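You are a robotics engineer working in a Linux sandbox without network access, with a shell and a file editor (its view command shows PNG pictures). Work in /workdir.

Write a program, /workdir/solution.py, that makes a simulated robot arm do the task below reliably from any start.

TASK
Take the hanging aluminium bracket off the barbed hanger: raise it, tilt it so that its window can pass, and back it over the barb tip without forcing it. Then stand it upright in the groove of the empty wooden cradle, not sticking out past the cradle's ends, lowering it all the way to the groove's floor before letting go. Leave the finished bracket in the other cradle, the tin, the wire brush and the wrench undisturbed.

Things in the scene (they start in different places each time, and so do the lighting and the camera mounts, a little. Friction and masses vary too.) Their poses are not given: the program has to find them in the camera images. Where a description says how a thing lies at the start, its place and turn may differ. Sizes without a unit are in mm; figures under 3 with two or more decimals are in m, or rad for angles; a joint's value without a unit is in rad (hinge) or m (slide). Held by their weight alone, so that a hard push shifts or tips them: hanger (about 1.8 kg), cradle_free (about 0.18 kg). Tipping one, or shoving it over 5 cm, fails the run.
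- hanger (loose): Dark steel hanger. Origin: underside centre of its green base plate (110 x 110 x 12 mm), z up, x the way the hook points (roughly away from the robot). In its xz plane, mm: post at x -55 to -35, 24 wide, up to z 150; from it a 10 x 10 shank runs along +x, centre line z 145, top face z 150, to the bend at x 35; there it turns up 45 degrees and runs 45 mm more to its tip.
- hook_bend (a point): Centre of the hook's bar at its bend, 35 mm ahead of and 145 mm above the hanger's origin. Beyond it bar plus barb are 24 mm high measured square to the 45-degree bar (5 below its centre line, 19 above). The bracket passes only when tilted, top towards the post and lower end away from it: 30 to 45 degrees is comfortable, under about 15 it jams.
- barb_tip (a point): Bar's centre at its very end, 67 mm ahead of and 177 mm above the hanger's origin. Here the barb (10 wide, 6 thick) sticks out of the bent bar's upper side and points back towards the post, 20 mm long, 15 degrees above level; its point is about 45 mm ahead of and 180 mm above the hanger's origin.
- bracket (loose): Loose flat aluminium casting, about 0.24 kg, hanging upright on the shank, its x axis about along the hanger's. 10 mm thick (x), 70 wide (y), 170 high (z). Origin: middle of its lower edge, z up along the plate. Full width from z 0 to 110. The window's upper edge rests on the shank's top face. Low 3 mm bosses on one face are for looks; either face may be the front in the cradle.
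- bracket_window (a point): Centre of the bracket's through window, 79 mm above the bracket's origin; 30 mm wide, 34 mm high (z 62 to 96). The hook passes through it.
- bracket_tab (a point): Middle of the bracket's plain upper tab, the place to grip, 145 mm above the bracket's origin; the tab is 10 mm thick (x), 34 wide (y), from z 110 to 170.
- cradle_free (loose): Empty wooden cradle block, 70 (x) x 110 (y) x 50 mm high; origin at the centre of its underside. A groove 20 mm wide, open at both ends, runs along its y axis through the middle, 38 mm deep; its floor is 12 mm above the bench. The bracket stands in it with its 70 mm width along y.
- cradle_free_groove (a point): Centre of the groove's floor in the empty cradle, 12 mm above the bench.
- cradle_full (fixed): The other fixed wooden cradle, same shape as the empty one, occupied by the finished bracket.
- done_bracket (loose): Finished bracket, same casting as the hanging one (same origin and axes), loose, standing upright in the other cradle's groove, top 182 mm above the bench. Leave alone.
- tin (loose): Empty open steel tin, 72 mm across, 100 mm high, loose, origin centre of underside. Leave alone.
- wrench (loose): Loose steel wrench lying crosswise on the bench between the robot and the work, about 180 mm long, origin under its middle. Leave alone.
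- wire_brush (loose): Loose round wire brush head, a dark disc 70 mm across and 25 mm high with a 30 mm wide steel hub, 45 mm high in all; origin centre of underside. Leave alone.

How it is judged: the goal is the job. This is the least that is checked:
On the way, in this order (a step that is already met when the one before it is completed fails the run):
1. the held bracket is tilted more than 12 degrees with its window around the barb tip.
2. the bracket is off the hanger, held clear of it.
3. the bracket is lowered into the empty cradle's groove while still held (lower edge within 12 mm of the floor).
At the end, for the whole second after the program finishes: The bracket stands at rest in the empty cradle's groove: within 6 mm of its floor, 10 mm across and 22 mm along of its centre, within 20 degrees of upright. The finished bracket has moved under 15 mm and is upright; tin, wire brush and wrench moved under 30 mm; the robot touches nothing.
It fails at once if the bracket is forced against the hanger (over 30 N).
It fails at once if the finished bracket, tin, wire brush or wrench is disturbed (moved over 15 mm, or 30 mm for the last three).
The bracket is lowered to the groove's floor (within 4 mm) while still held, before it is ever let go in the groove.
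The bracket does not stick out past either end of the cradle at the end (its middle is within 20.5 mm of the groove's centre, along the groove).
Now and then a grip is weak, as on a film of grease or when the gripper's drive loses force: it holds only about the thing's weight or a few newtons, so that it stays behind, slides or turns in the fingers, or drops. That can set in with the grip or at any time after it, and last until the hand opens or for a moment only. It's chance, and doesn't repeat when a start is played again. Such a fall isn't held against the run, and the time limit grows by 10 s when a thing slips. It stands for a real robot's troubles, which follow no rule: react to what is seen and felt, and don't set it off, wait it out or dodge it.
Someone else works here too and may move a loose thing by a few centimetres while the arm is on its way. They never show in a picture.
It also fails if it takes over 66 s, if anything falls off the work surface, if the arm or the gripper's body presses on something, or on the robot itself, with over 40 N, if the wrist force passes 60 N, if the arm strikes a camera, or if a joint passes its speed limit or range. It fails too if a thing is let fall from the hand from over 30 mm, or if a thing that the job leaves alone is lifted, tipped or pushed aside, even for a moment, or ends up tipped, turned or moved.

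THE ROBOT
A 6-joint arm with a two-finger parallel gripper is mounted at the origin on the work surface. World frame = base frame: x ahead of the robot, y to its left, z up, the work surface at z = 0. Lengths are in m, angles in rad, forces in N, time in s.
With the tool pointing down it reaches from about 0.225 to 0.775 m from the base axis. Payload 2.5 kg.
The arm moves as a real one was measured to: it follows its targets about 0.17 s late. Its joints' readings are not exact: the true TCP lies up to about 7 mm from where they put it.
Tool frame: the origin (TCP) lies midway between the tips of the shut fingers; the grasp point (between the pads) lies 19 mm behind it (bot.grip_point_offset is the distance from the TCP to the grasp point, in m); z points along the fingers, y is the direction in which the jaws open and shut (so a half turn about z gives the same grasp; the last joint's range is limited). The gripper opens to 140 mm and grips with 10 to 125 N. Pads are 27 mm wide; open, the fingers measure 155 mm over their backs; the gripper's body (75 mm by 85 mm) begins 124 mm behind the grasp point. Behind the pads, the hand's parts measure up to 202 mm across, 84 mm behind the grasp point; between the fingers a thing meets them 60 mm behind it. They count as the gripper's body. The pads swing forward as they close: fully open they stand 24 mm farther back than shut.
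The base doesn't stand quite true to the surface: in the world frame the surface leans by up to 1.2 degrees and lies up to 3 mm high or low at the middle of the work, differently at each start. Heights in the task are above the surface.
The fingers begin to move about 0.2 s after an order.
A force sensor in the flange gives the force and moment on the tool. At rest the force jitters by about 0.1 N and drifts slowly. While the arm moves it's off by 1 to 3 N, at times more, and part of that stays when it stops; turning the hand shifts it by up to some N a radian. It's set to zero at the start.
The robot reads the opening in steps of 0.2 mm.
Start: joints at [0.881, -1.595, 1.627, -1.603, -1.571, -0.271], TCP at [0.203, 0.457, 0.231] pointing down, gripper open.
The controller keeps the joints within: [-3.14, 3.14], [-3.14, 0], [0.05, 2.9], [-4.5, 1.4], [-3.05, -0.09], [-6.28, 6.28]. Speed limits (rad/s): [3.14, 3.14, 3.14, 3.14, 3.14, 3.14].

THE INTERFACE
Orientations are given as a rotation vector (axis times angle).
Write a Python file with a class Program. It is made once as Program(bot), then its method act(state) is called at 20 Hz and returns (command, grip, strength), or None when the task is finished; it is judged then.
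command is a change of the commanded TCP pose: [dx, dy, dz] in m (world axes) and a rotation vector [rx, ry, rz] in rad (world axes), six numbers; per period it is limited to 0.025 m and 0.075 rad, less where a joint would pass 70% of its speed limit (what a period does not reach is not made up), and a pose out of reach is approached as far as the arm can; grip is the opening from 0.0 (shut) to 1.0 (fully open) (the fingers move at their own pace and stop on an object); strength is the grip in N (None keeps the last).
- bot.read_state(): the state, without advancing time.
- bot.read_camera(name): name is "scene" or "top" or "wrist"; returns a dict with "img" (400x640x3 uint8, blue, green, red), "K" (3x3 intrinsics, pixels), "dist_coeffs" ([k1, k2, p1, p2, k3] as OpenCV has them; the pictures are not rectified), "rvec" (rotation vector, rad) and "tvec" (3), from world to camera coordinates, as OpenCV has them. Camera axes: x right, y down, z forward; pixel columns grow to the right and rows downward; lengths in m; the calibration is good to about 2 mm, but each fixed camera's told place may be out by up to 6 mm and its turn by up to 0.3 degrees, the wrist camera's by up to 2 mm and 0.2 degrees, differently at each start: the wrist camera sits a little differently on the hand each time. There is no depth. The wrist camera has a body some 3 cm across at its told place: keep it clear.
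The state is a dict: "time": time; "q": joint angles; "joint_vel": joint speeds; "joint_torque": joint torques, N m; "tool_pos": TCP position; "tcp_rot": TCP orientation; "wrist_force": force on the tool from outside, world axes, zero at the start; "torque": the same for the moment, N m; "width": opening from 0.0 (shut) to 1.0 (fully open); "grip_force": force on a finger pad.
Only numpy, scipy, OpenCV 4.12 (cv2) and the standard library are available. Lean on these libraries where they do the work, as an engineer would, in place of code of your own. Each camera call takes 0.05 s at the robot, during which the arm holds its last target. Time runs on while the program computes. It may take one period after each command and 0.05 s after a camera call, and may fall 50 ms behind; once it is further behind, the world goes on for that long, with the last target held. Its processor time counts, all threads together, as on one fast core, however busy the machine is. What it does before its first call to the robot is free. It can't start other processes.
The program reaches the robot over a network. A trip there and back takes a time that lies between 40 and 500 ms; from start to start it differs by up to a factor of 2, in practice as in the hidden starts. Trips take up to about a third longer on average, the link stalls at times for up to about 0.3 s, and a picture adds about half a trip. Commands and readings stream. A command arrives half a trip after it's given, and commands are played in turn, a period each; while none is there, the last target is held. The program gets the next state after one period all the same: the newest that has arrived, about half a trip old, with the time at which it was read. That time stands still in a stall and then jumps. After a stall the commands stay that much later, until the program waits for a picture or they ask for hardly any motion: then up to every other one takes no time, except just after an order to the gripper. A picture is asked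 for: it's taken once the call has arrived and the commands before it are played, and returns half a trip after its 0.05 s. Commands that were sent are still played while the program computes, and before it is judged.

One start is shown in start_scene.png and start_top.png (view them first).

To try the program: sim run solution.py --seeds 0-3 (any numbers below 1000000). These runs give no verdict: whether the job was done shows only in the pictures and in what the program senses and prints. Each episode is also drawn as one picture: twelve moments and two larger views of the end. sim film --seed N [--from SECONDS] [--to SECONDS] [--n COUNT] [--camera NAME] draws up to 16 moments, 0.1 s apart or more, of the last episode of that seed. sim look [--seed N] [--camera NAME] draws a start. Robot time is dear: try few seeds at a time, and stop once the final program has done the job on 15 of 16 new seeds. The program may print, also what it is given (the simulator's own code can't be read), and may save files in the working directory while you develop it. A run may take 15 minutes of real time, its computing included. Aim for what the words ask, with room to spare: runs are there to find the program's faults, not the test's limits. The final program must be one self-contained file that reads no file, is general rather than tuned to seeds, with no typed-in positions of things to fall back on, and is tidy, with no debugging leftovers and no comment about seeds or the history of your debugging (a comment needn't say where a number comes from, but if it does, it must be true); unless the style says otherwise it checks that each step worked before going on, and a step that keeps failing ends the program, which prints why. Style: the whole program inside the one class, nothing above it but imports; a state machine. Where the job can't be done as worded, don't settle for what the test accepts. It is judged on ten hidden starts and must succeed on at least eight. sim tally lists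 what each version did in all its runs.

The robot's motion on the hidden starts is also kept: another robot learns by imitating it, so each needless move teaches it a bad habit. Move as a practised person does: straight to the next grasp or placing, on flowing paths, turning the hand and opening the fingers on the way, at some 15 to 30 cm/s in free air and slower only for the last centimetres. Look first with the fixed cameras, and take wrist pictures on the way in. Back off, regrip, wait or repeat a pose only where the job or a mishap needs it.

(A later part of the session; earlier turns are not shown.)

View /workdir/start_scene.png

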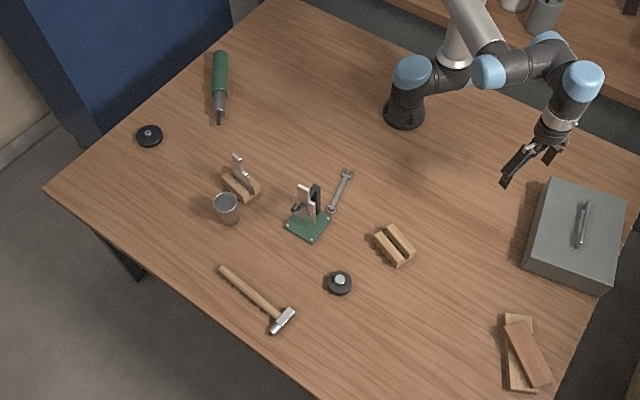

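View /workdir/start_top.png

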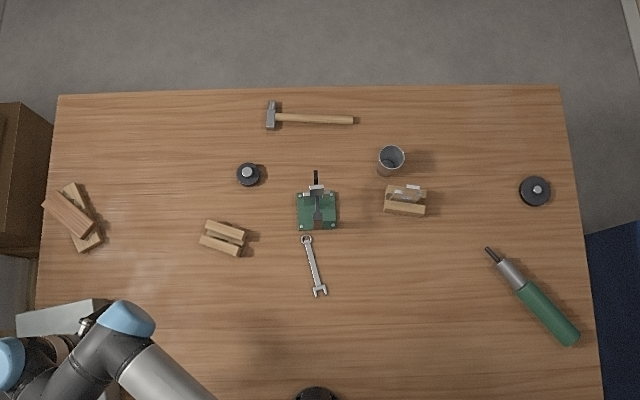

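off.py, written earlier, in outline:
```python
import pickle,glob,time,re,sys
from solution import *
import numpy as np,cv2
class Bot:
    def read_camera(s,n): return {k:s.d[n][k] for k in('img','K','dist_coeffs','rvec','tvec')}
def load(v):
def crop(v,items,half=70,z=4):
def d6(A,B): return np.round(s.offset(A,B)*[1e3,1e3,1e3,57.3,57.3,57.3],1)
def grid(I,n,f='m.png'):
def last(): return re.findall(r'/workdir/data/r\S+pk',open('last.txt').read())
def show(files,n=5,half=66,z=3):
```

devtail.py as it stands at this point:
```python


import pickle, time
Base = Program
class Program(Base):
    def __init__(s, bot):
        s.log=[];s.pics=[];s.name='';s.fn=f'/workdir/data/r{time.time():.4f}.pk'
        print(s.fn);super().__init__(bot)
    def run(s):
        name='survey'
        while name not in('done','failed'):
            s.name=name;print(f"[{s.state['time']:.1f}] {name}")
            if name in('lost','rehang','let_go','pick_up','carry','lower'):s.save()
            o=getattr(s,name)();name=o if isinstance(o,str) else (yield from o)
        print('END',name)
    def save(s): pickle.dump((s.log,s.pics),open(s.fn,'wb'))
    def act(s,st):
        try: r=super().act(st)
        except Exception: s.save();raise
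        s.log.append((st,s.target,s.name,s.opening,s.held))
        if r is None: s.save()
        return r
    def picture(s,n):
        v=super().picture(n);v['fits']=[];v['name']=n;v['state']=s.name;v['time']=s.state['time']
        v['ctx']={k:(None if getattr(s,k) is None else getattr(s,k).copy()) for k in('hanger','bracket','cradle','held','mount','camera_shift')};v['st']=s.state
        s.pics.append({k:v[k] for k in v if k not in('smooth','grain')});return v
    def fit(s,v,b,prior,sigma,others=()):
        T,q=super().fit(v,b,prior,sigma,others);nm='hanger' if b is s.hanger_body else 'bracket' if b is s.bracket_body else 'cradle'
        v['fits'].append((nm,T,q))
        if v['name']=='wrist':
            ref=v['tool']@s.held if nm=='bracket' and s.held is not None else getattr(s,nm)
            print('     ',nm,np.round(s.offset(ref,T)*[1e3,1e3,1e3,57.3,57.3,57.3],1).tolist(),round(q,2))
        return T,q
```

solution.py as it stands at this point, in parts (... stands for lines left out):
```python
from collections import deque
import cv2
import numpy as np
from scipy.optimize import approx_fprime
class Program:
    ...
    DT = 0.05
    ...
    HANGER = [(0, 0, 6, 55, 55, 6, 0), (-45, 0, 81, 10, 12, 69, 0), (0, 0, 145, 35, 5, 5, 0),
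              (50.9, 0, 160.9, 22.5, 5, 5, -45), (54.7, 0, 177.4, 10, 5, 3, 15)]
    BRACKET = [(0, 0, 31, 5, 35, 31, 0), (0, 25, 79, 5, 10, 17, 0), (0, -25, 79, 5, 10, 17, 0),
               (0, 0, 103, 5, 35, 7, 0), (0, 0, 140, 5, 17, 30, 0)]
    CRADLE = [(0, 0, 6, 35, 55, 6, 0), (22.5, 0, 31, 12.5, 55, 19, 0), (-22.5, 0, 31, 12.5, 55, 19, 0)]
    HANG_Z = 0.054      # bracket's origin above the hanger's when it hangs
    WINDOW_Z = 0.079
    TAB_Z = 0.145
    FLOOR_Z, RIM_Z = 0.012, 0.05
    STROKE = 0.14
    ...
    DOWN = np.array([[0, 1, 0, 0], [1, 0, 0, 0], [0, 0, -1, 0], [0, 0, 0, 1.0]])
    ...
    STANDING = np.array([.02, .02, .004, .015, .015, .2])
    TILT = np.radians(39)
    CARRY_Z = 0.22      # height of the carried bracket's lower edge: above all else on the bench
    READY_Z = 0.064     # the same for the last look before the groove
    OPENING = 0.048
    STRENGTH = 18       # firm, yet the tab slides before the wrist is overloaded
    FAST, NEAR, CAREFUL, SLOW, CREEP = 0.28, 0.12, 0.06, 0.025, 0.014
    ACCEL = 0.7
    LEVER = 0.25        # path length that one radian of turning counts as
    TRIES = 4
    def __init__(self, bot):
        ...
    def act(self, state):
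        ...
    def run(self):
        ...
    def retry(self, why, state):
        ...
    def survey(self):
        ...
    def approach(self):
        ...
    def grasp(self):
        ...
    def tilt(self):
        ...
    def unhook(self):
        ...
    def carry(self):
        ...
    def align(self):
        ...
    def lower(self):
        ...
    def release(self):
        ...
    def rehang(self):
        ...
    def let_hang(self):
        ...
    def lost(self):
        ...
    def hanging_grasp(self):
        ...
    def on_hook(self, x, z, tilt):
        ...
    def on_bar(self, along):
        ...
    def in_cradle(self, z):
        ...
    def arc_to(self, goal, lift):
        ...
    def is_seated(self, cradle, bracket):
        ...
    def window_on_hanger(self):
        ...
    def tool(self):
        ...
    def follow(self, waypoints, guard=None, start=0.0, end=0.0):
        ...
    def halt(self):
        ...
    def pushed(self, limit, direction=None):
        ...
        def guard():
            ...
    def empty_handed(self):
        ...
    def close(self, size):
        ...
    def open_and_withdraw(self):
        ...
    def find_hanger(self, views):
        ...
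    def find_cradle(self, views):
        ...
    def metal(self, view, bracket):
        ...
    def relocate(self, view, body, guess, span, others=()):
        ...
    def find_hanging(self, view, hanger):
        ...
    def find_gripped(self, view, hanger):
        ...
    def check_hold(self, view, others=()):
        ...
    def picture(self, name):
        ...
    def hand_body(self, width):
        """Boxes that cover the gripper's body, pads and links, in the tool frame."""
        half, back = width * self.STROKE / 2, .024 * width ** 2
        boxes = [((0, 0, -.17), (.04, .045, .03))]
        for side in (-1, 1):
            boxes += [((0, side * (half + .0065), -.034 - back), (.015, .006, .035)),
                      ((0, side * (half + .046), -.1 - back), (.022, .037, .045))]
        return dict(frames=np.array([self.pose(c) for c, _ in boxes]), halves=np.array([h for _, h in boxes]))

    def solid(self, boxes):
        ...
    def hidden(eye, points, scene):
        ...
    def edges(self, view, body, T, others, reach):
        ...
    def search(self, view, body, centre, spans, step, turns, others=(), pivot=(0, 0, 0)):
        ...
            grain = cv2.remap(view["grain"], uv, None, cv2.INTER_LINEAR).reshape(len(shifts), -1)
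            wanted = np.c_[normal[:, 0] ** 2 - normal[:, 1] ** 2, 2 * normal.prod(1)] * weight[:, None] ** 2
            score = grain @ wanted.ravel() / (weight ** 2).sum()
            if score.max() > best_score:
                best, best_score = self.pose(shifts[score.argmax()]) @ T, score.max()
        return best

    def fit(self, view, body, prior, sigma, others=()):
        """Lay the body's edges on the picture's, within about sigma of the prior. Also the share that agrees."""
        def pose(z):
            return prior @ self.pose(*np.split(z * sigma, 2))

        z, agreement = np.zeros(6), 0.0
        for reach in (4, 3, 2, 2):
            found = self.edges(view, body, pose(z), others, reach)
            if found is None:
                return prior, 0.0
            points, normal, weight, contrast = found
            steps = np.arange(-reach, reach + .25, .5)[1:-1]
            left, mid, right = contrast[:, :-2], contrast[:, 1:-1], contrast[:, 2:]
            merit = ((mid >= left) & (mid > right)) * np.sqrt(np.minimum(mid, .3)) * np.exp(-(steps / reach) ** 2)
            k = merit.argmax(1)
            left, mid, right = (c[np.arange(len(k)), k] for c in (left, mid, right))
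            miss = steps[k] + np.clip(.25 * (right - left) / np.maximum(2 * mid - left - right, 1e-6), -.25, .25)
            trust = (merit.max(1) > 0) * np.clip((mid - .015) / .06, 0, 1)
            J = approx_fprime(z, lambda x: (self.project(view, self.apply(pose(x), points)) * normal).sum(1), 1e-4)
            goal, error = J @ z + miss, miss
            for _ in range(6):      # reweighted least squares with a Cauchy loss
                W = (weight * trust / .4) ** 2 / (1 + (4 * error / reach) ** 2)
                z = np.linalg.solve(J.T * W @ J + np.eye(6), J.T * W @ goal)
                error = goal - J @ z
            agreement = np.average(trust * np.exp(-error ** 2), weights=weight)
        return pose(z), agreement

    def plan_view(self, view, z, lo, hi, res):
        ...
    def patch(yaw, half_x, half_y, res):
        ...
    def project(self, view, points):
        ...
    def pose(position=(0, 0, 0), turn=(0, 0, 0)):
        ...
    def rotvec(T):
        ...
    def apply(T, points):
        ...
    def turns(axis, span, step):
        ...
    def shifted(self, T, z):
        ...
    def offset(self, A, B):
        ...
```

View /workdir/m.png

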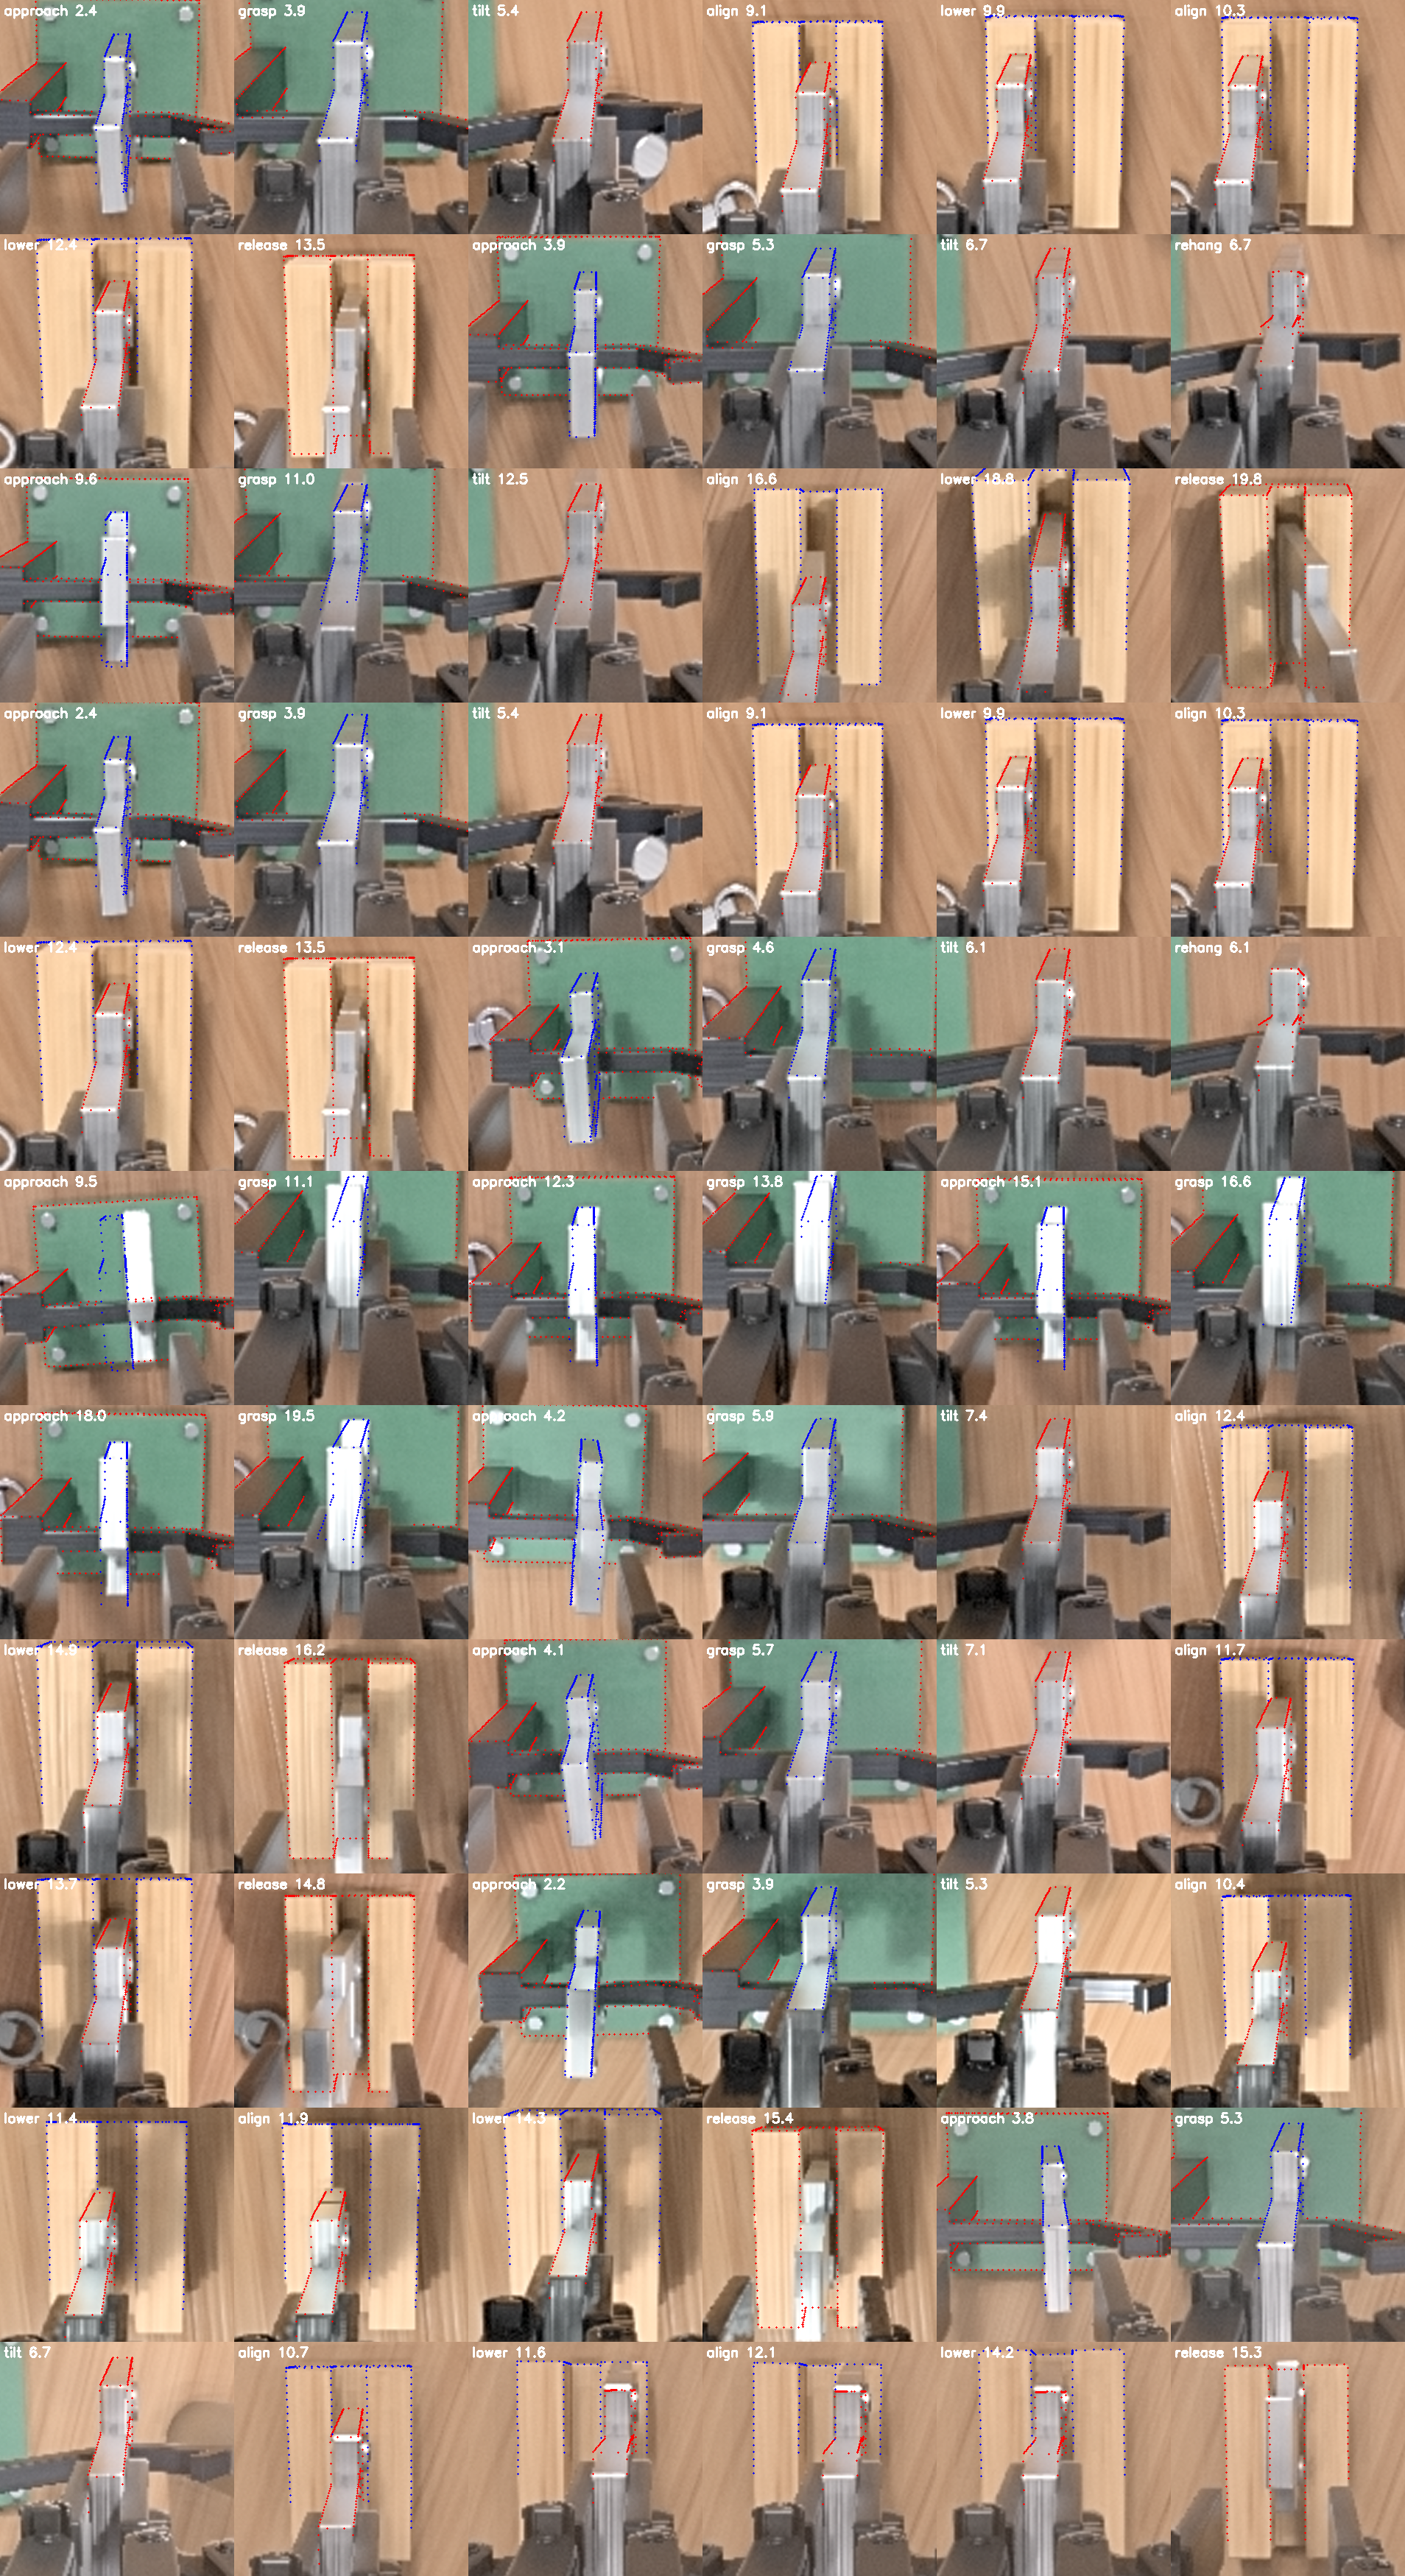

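```bash
cd /workdir; sed -i "s|r{time.time():.4f}.pk|r{time.time():.4f}_{np.random.default_rng().integers(9999)}.pk|" devtail.py
python3 - <<'E'
s=open('/workdir/solution.py').read()
def rep(a,b):
    global s
    assert s.count(a)==1,(a,s.count(a));s=s.replace(a,b)
rep("[((0, 0, -.17), (.04, .045, .03))]","[((-.015, 0, -.17), (.025, .045, .028))]")
rep("def fit(self, view, body, prior, sigma, others=()):","def fit(self, view, body, prior, sigma, others=(), pivot=(0, 0, 0)):")
rep("return prior @ self.pose(*np.split(z * sigma, 2))","return prior @ self.pose(z[:3] * sigma[:3] + pivot, z[3:] * sigma[3:]) @ self.pose(np.negative(pivot))")
open('/workdir/solution.py','w').write(s)
E
cat > t3.py <<'E'
from off import *
I=[]
for f in sorted(glob.glob('data/r*')):
    l,P=pickle.load(open(f,'rb'));ref=None;print(f)
    for p in P:
        if p['name']!='wrist' or p['state'] in('approach','release'):continue
        v=load(p)
        if p['state']=='grasp':
            if ref is not None:break
            H=[T for n,T,q in p['fits'] if n=='hanger'][0];B=s.find_gripped(v,H)
            if B is None:break
            T,q=s.fit(v,s.bracket_body,B,(.003,.004,.003,.03,.002,.002),[(s.hanger_body,H)],(0,0,.145));print('  ',d6(B,T));ref=np.linalg.inv(v['tool'])@T;shift=s.camera_shift
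            continue
        s.camera_shift=shift;v=s.picture('wrist')
        E=v['tool']@ref;o=[(s.hanger_body,s.hanger)] if p['state'] in('tilt','rehang') else []
        T,q=s.fit(v,s.bracket_body,E,(.0005,.003,.005,.03,.002,.002),o,(0,0,.145))
        m,n,w,c=s.edges(v,s.bracket_body,T,o,1);k=abs(m[:,0])<.003
        print('  ',p['state'],d6(E@s.pose((0,0,.079)),T@s.pose((0,0,.079))),round(q,2),[(int(a[1]*1e3),int(a[2]*1e3),round(float(b),2)) for a,b in zip(m[k],c[k].max(1))])
        I.append(crop(v,[(s.bracket_body,T)],66,2))
grid(I,8)
trace(last()[5],('lower','release'))
E
python3 t3.py
```

View /workdir/m.png

```text
data/r1799214223.8287.pk
   [ 0.2 -0.2  0.9 -0.1 -0.1 -0.1]
   tilt [ 0.5  1.1  2.5 -0.1  0.  -0. ] 0.51 [(35, 0, 0.04), (35, 110, 0.18), (17, 170, 0.17), (-17, 170, 0.11)]
   carry [ 0.1 -0.2 -0.5  0.   0.  -0. ] 0.69 [(35, 0, 0.01), (35, 110, 0.13), (17, 170, 0.12), (-17, 170, 0.22)]
data/r1799214223.8644.pk
   [-0.1  0.2 -0.9  0.2 -0.   0. ]
   tilt [ 0.3  0.4  2.8 -0.6  0.  -0. ] 0.77 [(35, 0, 0.09), (35, 110, 0.19), (17, 170, 0.11), (-17, 170, 0.1)]
   carry [ 0.3 -0.   0.7 -0.4  0.  -0. ] 0.61 [(35, 0, 0.13), (35, 110, 0.16), (17, 170, 0.11), (-17, 170, 0.13)]
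data/r1799214251.5915.pk
   [-0.1 -0.2 -0.2 -0.  -0.  -0.1]
   tilt [ 0.4  0.8 -0.4  0.1  0.  -0. ] 0.51 [(35, 0, 0.05), (35, 110, 0.19), (17, 170, 0.18), (-17, 170, 0.11)]
   align [ 0.1 -0.4 -0.5 -0.2  0.  -0.1] 0.69 [(35, 0, 0.03), (35, 110, 0.13), (17, 170, 0.11), (-17, 170, 0.26)]
data/r1799214251.7168.pk
   [ 0.3  3.8  2.4  1.  -0.  -0. ]
   tilt [ 0.  -0.1  0.9 -0.3 -0.  -0. ] 0.45 [(35, 0, 0.02), (35, 110, 0.11), (17, 170, 0.07), (-17, 170, 0.32)]
   align [ 0.1 -1.2  1.  -1.  -0.   0. ] 0.65 [(35, 0, 0.19), (35, 110, 0.12), (17, 170, 0.04), (-17, 170, 0.23)]
data/r1799214251.7400.pk
   [-0.  -0.1  0.7 -0.1 -0.   0. ]
   tilt [-0.2 -0.1  1.   0.2  0.1 -0. ] 0.66 [(35, 0, 0.02), (35, 110, 0.07), (17, 170, 0.05), (-17, 170, 0.38)]
   align [-0.   0.3  2.9 -0.2 -0.   0. ] 0.74 [(35, 0, 0.08), (35, 110, 0.16), (17, 170, 0.12), (-17, 170, 0.18)]
data/r1799214251.8020.pk
   [-0.  -0.1  2.9 -0.3  0.1  0. ]
   tilt [ 0.1  0.2 -2.7 -0.4  0.1 -0. ] 0.73 [(35, 0, 0.09), (35, 110, 0.18), (17, 170, 0.12), (-17, 170, 0.13)]
   align [ 0.1  0.1 -3.6 -0.2  0.  -0. ] 0.61 [(35, 0, 0.12), (35, 110, 0.18), (17, 170, 0.12), (-17, 170, 0.12)]
data/r1799214430.8028.pk
   [-0.1  0.2  0.6  0.   0.  -0. ]
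   tilt [ 0.4  2.8  0.8  1.6  0.  -0. ] 0.47 [(35, 0, 0.01), (35, 110, 0.1), (17, 170, 0.06), (-17, 170, 0.27)]
   rehang [ 0.4  2.6  1.5  1.2  0.  -0. ] 0.51 [(35, 0, 0.02), (35, 110, 0.08), (17, 170, 0.07), (-17, 170, 0.3)]
data/r1799214430.8034.pk
   [ 0.2  0.7  1.8  0.1 -0.  -0. ]
   tilt [ 0.1  0.3  1.  -0.   0.  -0. ] 0.56 [(35, 0, 0.0), (35, 110, 0.22), (17, 170, 0.2), (-17, 170, 0.11)]
   rehang [ 0.2  0.3  0.8 -0.  -0.  -0. ] 0.56 [(35, 0, 0.01), (35, 110, 0.21), (17, 170, 0.22), (-17, 170, 0.18)]
data/r1799214430.8038.pk
   [-0.1  0.2  1.2 -0.   0.1  0. ]
   tilt [-0.   0.8  1.6  0.7 -0.  -0. ] 0.6 [(35, 0, 0.01), (35, 110, 0.06), (17, 170, 0.09), (-17, 170, 0.36)]
   align [ 0.2  0.3  3.9 -0.5 -0.1 -0. ] 0.69 [(35, 0, 0.06), (35, 110, 0.18), (17, 170, 0.12), (-17, 170, 0.17)]
   lower [-0.7  0.  -2.1  0.5  0.1  0. ] 0.67 [(35, 0, 0.09), (35, 110, 0.14), (17, 170, 0.11), (-17, 170, 0.17)]
   align [-0.2  0.5  0.3 -0.1  0.1 -0. ] 0.66 [(35, 0, 0.06), (35, 110, 0.18), (17, 170, 0.16), (-17, 170, 0.19)]
   lower [-0.3  1.  -2.4  1.3  0.  -0. ] 0.67 [(35, 0, 0.04), (35, 110, 0.19), (17, 170, 0.12), (-17, 170, 0.21)]
data/r1799214443.3344.pk
   [ 0.2  0.   1.3 -0.1 -0.1 -0. ]
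   tilt [ 0.4  0.3  2.  -0.5 -0.1  0. ] 0.58 [(35, 0, 0.02), (35, 110, 0.17), (17, 170, 0.07), (-17, 170, 0.12)]
   align [-0.1 -0.2 -1.8  0.2 -0.  -0. ] 0.63 [(35, 0, 0.14), (35, 110, 0.21), (17, 170, 0.08), (-17, 170, 0.23)]
   lower [-0.4  0.3  0.2 -0.1  0.1  0. ] 0.65 [(35, 0, 0.16), (35, 110, 0.22), (17, 170, 0.1), (-17, 170, 0.21)]
data/r1799214446.7260.pk
   [ 0.1  0.   2.  -0.2 -0.  -0. ]
   tilt [-0.6  0.5 -4.   1.1  0.   0. ] 0.61 [(35, 0, 0.03), (35, 110, 0.09), (17, 170, 0.07), (-17, 170, 0.26)]
   align [ 0.3  0.2 -0.8 -0.1 -0.  -0. ] 0.68 [(35, 0, 0.2), (35, 110, 0.17), (17, 170, 0.02), (-17, 170, 0.1)]
   lower [0.1 1.4 1.3 0.  0.  0. ] 0.64 [(35, 0, 0.09), (35, 110, 0.27), (17, 170, 0.04), (-17, 170, 0.08)]
data/r1799214447.7952.pk
   [-0.1  0.1 -0.8  0.1  0.   0. ]
   tilt [-0.3 -0.1  0.5  0.3 -0.  -0.1] 0.67 [(35, 0, 0.04), (35, 110, 0.21), (17, 170, 0.22), (-17, 170, 0.16)]
   align [ 0.3  0.4  0.5  0.1 -0.1 -0. ] 0.59 [(35, 0, 0.14), (35, 110, 0.13), (17, 170, 0.31), (-17, 170, 0.2)]
   lower [-0.1  1.2  0.4  0.7  0.  -0. ] 0.48 [(35, 0, 0.13), (35, 110, 0.14), (17, 170, 0.25), (-17, 170, 0.16)]
   align [-0.1  0.3  0.6  0.1 -0.  -0. ] 0.55 [(35, 0, 0.05), (35, 110, 0.09), (17, 170, 0.38), (-17, 170, 0.18)]
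   lower [-0.2  1.2  0.7  0.7 -0.  -0. ] 0.54 [(35, 0, 0.14), (35, 110, 0.25), (17, 170, 0.25), (-17, 170, 0.17)]
data/r1799214450.3682.pk
   [-0.2  0.1 -0.1  0.   0.1  0. ]
   tilt [ 0.1  0.2 -0.7  0.1  0.1  0. ] 0.6 [(35, 0, 0.04), (35, 110, 0.13), (17, 170, 0.12), (-17, 170, 0.19)]
   align [ 0.   1.2 -0.2  0.7 -0.  -0. ] 0.61 [(35, 0, 0.01), (35, 110, 0.27), (17, 170, 0.14), (-17, 170, 0.1)]
   lower [-0.2  0.9 -5.3  1.4  0.1  0. ] 0.53 [(35, 0, 0.01), (35, 110, 0.29), (17, 170, 0.14), (-17, 170, 0.2)]
   align [-0.2  0.9 -4.7  1.2  0.   0. ] 0.58 [(35, 0, 0.01), (35, 110, 0.3), (17, 170, 0.15), (-17, 170, 0.18)]
   lower [ 0.2  0.8 -4.6  1.2 -0.  -0. ] 0.54 [(35, 0, 0.11), (35, 110, 0.24), (17, 170, 0.13), (-17, 170, 0.25)]
11.68 lower [554.14 118.37 203.62] [  0.92   0.82 -12.13] [-1.08  0.78 -2.08] [ 0.    0.01 -0.  ] 9.6 19.6
11.93 lower [554.21 118.43 193.8 ] [ 1.95  1.95 -0.81] [-0.5   0.83 -2.2 ] [ 0.   -0.01  0.  ] 9.6 19.6
12.04 lower [554.19 118.44 191.21] [2.67 2.65 1.6 ] [-0.85  1.14 -2.56] [ 0.01  0.   -0.01] 9.6 19.6
12.09 lower [554.2  118.44 190.77] [ 2.76  2.72 -0.29] [-0.91  0.65 -1.81] [-0.01  0.02 -0.  ] 9.6 19.6
12.14 lower [554.32 118.52 190.7 ] [ 2.65  2.6  -2.09] [-1.29  0.56 -2.33] [-0.06  0.04  0.  ] 9.6 19.6
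12.19 lower [554.66 118.86 191.07] [ 2.31  2.23 -3.71] [-0.83  0.27 -1.78] [-0.04  0.01  0.01] 9.6 19.6
12.23 lower [555.21 119.37 191.59] [ 1.77  1.7  -5.48] [-0.83  0.88 -1.96] [ 0.01 -0.   -0.01] 9.6 19.6
12.28 lower [555.91 120.04 191.81] [ 1.08  1.01 -6.95] [-0.54  1.12 -1.76] [ 0.08 -0.01 -0.01] 9.6 19.6
12.34 lower [556.37 120.61 191.02] [ 0.62  0.41 -7.41] [-1.18  1.42 -1.84] [ 0.09  0.   -0.01] 9.6 19.6
12.39 lower [556.56 120.88 189.84] [ 0.43  0.12 -7.48] [-1.35  1.36 -1.68] [0.09 0.01 0.01] 9.6 19.6
12.43 lower [556.68 120.97 188.79] [ 0.32  0.01 -7.67] [-1.61  0.91 -1.9 ] [ 0.08  0.01 -0.  ] 9.6 19.6
12.48 lower [556.74 121.03 187.51] [ 0.27 -0.08 -7.64] [-1.35  1.1  -2.08] [ 0.07  0.01 -0.01] 9.6 19.6
12.54 lower [556.8  121.05 186.08] [ 0.21 -0.12 -7.45] [-1.3   0.86 -2.27] [ 0.07  0.02 -0.01] 9.6 19.6
12.59 lower [556.83 121.04 184.8 ] [ 0.19 -0.14 -7.89] [-1.21  1.37 -2.55] [0.08 0.01 0.  ] 9.6 19.6
12.63 lower [556.86 121.03 183.76] [ 0.17 -0.19 -9.74] [-0.84  1.3  -2.11] [ 0.08  0.02 -0.01] 9.6 19.6
12.69 lower [556.86 121.   182.31] [  0.17  -0.21 -11.28] [-1.23  1.5  -1.73] [ 0.08  0.02 -0.01] 9.6 19.6
12.74 lower [556.87 120.99 181.06] [  0.18  -0.25 -13.03] [-0.76  1.3  -1.71] [ 0.08  0.01 -0.01] 9.6 19.6
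12.78 lower [556.89 120.94 179.97] [  0.17  -0.26 -14.93] [-0.94  1.34 -1.57] [ 0.08  0.02 -0.  ] 9.6 19.6
12.84 lower [556.89 120.92 178.05] [  0.19  -0.3  -16.01] [-0.97  1.35 -1.53] [ 0.06  0.02 -0.01] 9.6 19.6
12.89 lower [556.97 120.84 176.01] [  0.12  -0.28 -16.96] [-0.96  1.05 -1.28] [ 0.08  0.02 -0.01] 9.6 19.6
12.94 lower [556.97 120.83 173.55] [  0.13  -0.32 -17.48] [-1.54  0.99 -1.63] [0.08 0.03 0.  ] 9.6 19.6
12.99 lower [556.96 120.78 170.84] [  0.14  -0.31 -16.91] [-1.08  1.16 -2.  ] [0.07 0.01 0.01] 9.6 19.6
13.03 lower [556.96 120.76 168.48] [  0.14  -0.31 -15.48] [-1.15  1.32 -1.79] [ 0.09  0.01 -0.01] 9.6 19.6
13.09 lower [556.97 120.69 165.09] [  0.14  -0.25 -12.79] [-1.46  0.97 -1.36] [0.07 0.02 0.01] 9.6 19.6
13.14 lower [556.98 120.63 162.15] [  0.13  -0.2  -10.55] [-1.35  0.95 -2.09] [ 0.07  0.02 -0.  ] 9.6 19.6
13.18 lower [556.96 120.57 159.77] [ 0.15 -0.16 -8.86] [-1.11  0.97 -1.99] [ 0.07  0.01 -0.01] 9.6 19.6
13.24 lower [556.92 120.54 156.88] [ 0.2  -0.14 -6.67] [-0.95  0.97 -2.21] [0.07 0.01 0.  ] 9.6 19.6
13.29 lower [556.92 120.49 155.06] [ 0.2  -0.11 -5.55] [-0.55  0.8  -2.01] [ 0.07  0.01 -0.  ] 9.6 19.6
13.34 lower [556.95 120.48 153.73] [ 0.17 -0.11 -4.92] [-0.94  0.56 -2.27] [ 0.07  0.02 -0.  ] 9.6 19.6
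13.39 lower [556.94 120.45 152.63] [ 0.19 -0.09 -4.51] [-1.2   0.61 -2.15] [ 0.08  0.02 -0.01] 9.6 19.6
13.43 lower [556.95 120.44 151.87] [ 0.18 -0.09 -4.46] [-0.92  0.37 -1.97] [ 0.07  0.01 -0.01] 9.6 19.6
13.48 lower [556.95 120.43 151.04] [ 0.18 -0.09 -4.33] [-1.15  0.74 -2.01] [ 0.07  0.01 -0.01] 9.6 19.6
13.53 lower [556.98 120.4  150.3 ] [ 0.15 -0.08 -4.28] [-0.8   0.36 -1.76] [0.07 0.01 0.  ] 9.6 19.6
13.59 lower [556.98 120.39 149.44] [ 0.16 -0.08 -4.12] [-0.89  0.84 -2.35] [0.07 0.   0.  ] 9.6 19.6
13.64 lower [557.04 120.35 148.77] [ 0.  0. -0.] [-1.1   0.13  4.32] [-0.25  0.1   0.01] 9.6 20.4
13.69 release [557.36 120.26 148.55] [-0.32  0.08  0.22] [-2.77 -0.44 12.19] [-0.15  0.97  0.05] 9.6 20.7
13.92 release [557.39 120.14 148.62] [-0.35  0.21  0.16] [-1.71 -0.39  5.39] [-0.35  0.44  0.03] 9.6 20.2
13.97 release [557.27 120.2  148.7 ] [-0.23  0.15  0.07] [-1.14  0.27  2.14] [-0.24  0.08  0.01] 9.6 20.1
14.03 release [557.21 120.23 148.75] [-0.17  0.12  0.02] [-0.79  0.88  1.22] [-0.17 -0.04 -0.01] 9.6 20.0
14.07 release [557.17 120.25 148.78] [-0.13  0.1  -0.01] [-0.73  0.11  0.7 ] [-0.14 -0.11 -0.  ] 9.6 19.9
14.12 release [557.16 120.25 148.79] [-0.13  0.1  -0.02] [-0.75  0.78  0.31] [-0.06 -0.11 -0.01] 9.6 19.9
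14.18 release [557.06 120.31 148.75] [-0.02  0.07  1.57] [-1.08  0.61 -0.  ] [0.05 0.04 0.  ] 17.4 0.0
14.22 release [557.04 120.33 148.75] [-0.01  0.09  3.4 ] [-1.31  0.84 -0.16] [0.04 0.03 0.  ] 29.8 0.0
14.28 release [557.04 120.35 148.77] [-0.03  0.16  7.52] [-1.03  0.61 -0.04] [0.04 0.02 0.  ] 35.4 0.0
14.32 release [556.97 120.34 148.86] [ 0.02  0.29 13.21] [-1.55  0.95 -0.17] [ 0.04  0.05 -0.01] 35.6 0.0
14.38 release [556.96 120.38 149.57] [ 0.    0.42 19.92] [-0.9   0.48 -0.89] [0.03 0.02 0.01] 35.6 0.0
14.43 release [556.9  120.41 150.92] [ 0.02  0.57 27.68] [-0.94  0.97 -0.94] [ 0.05  0.02 -0.  ] 35.6 0.0
14.47 release [556.86 120.46 152.9 ] [ 0.02  0.76 36.03] [-1.12  0.78 -1.1 ] [0.04 0.01 0.  ] 35.6 0.0
14.52 release [556.84 120.52 156.57] [ 0.01  0.89 41.47] [-1.43  0.99 -1.46] [ 0.05  0.03 -0.  ] 35.6 0.0
14.57 release [556.85 120.64 162.76] [-0.03  0.93 42.7 ] [-1.23  1.18 -1.48] [ 0.03  0.03 -0.  ] 35.6 0.0
14.62 release [556.89 120.77 168.47] [-0.09  0.92 42.76] [-1.06  1.05 -1.71] [0.04 0.01 0.01] 35.6 0.0
14.68 release [557.   120.95 177.92] [-0.22  0.83 37.46] [-1.43  0.97 -0.51] [ 0.04  0.02 -0.02] 35.6 0.0
14.72 release [557.13 121.15 186.48] [-0.35  0.67 30.72] [-1.36  0.85  0.23] [0.04 0.03 0.  ] 35.6 0.0
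14.78 release [557.2  121.33 194.59] [-0.43  0.53 24.16] [-1.35  1.05  0.63] [ 0.03  0.01 -0.  ] 35.6 0.0
14.82 release [557.21 121.47 201.7 ] [-0.44  0.39 17.06] [-0.77  0.97  0.66] [ 0.04  0.03 -0.  ] 35.6 0.0
```

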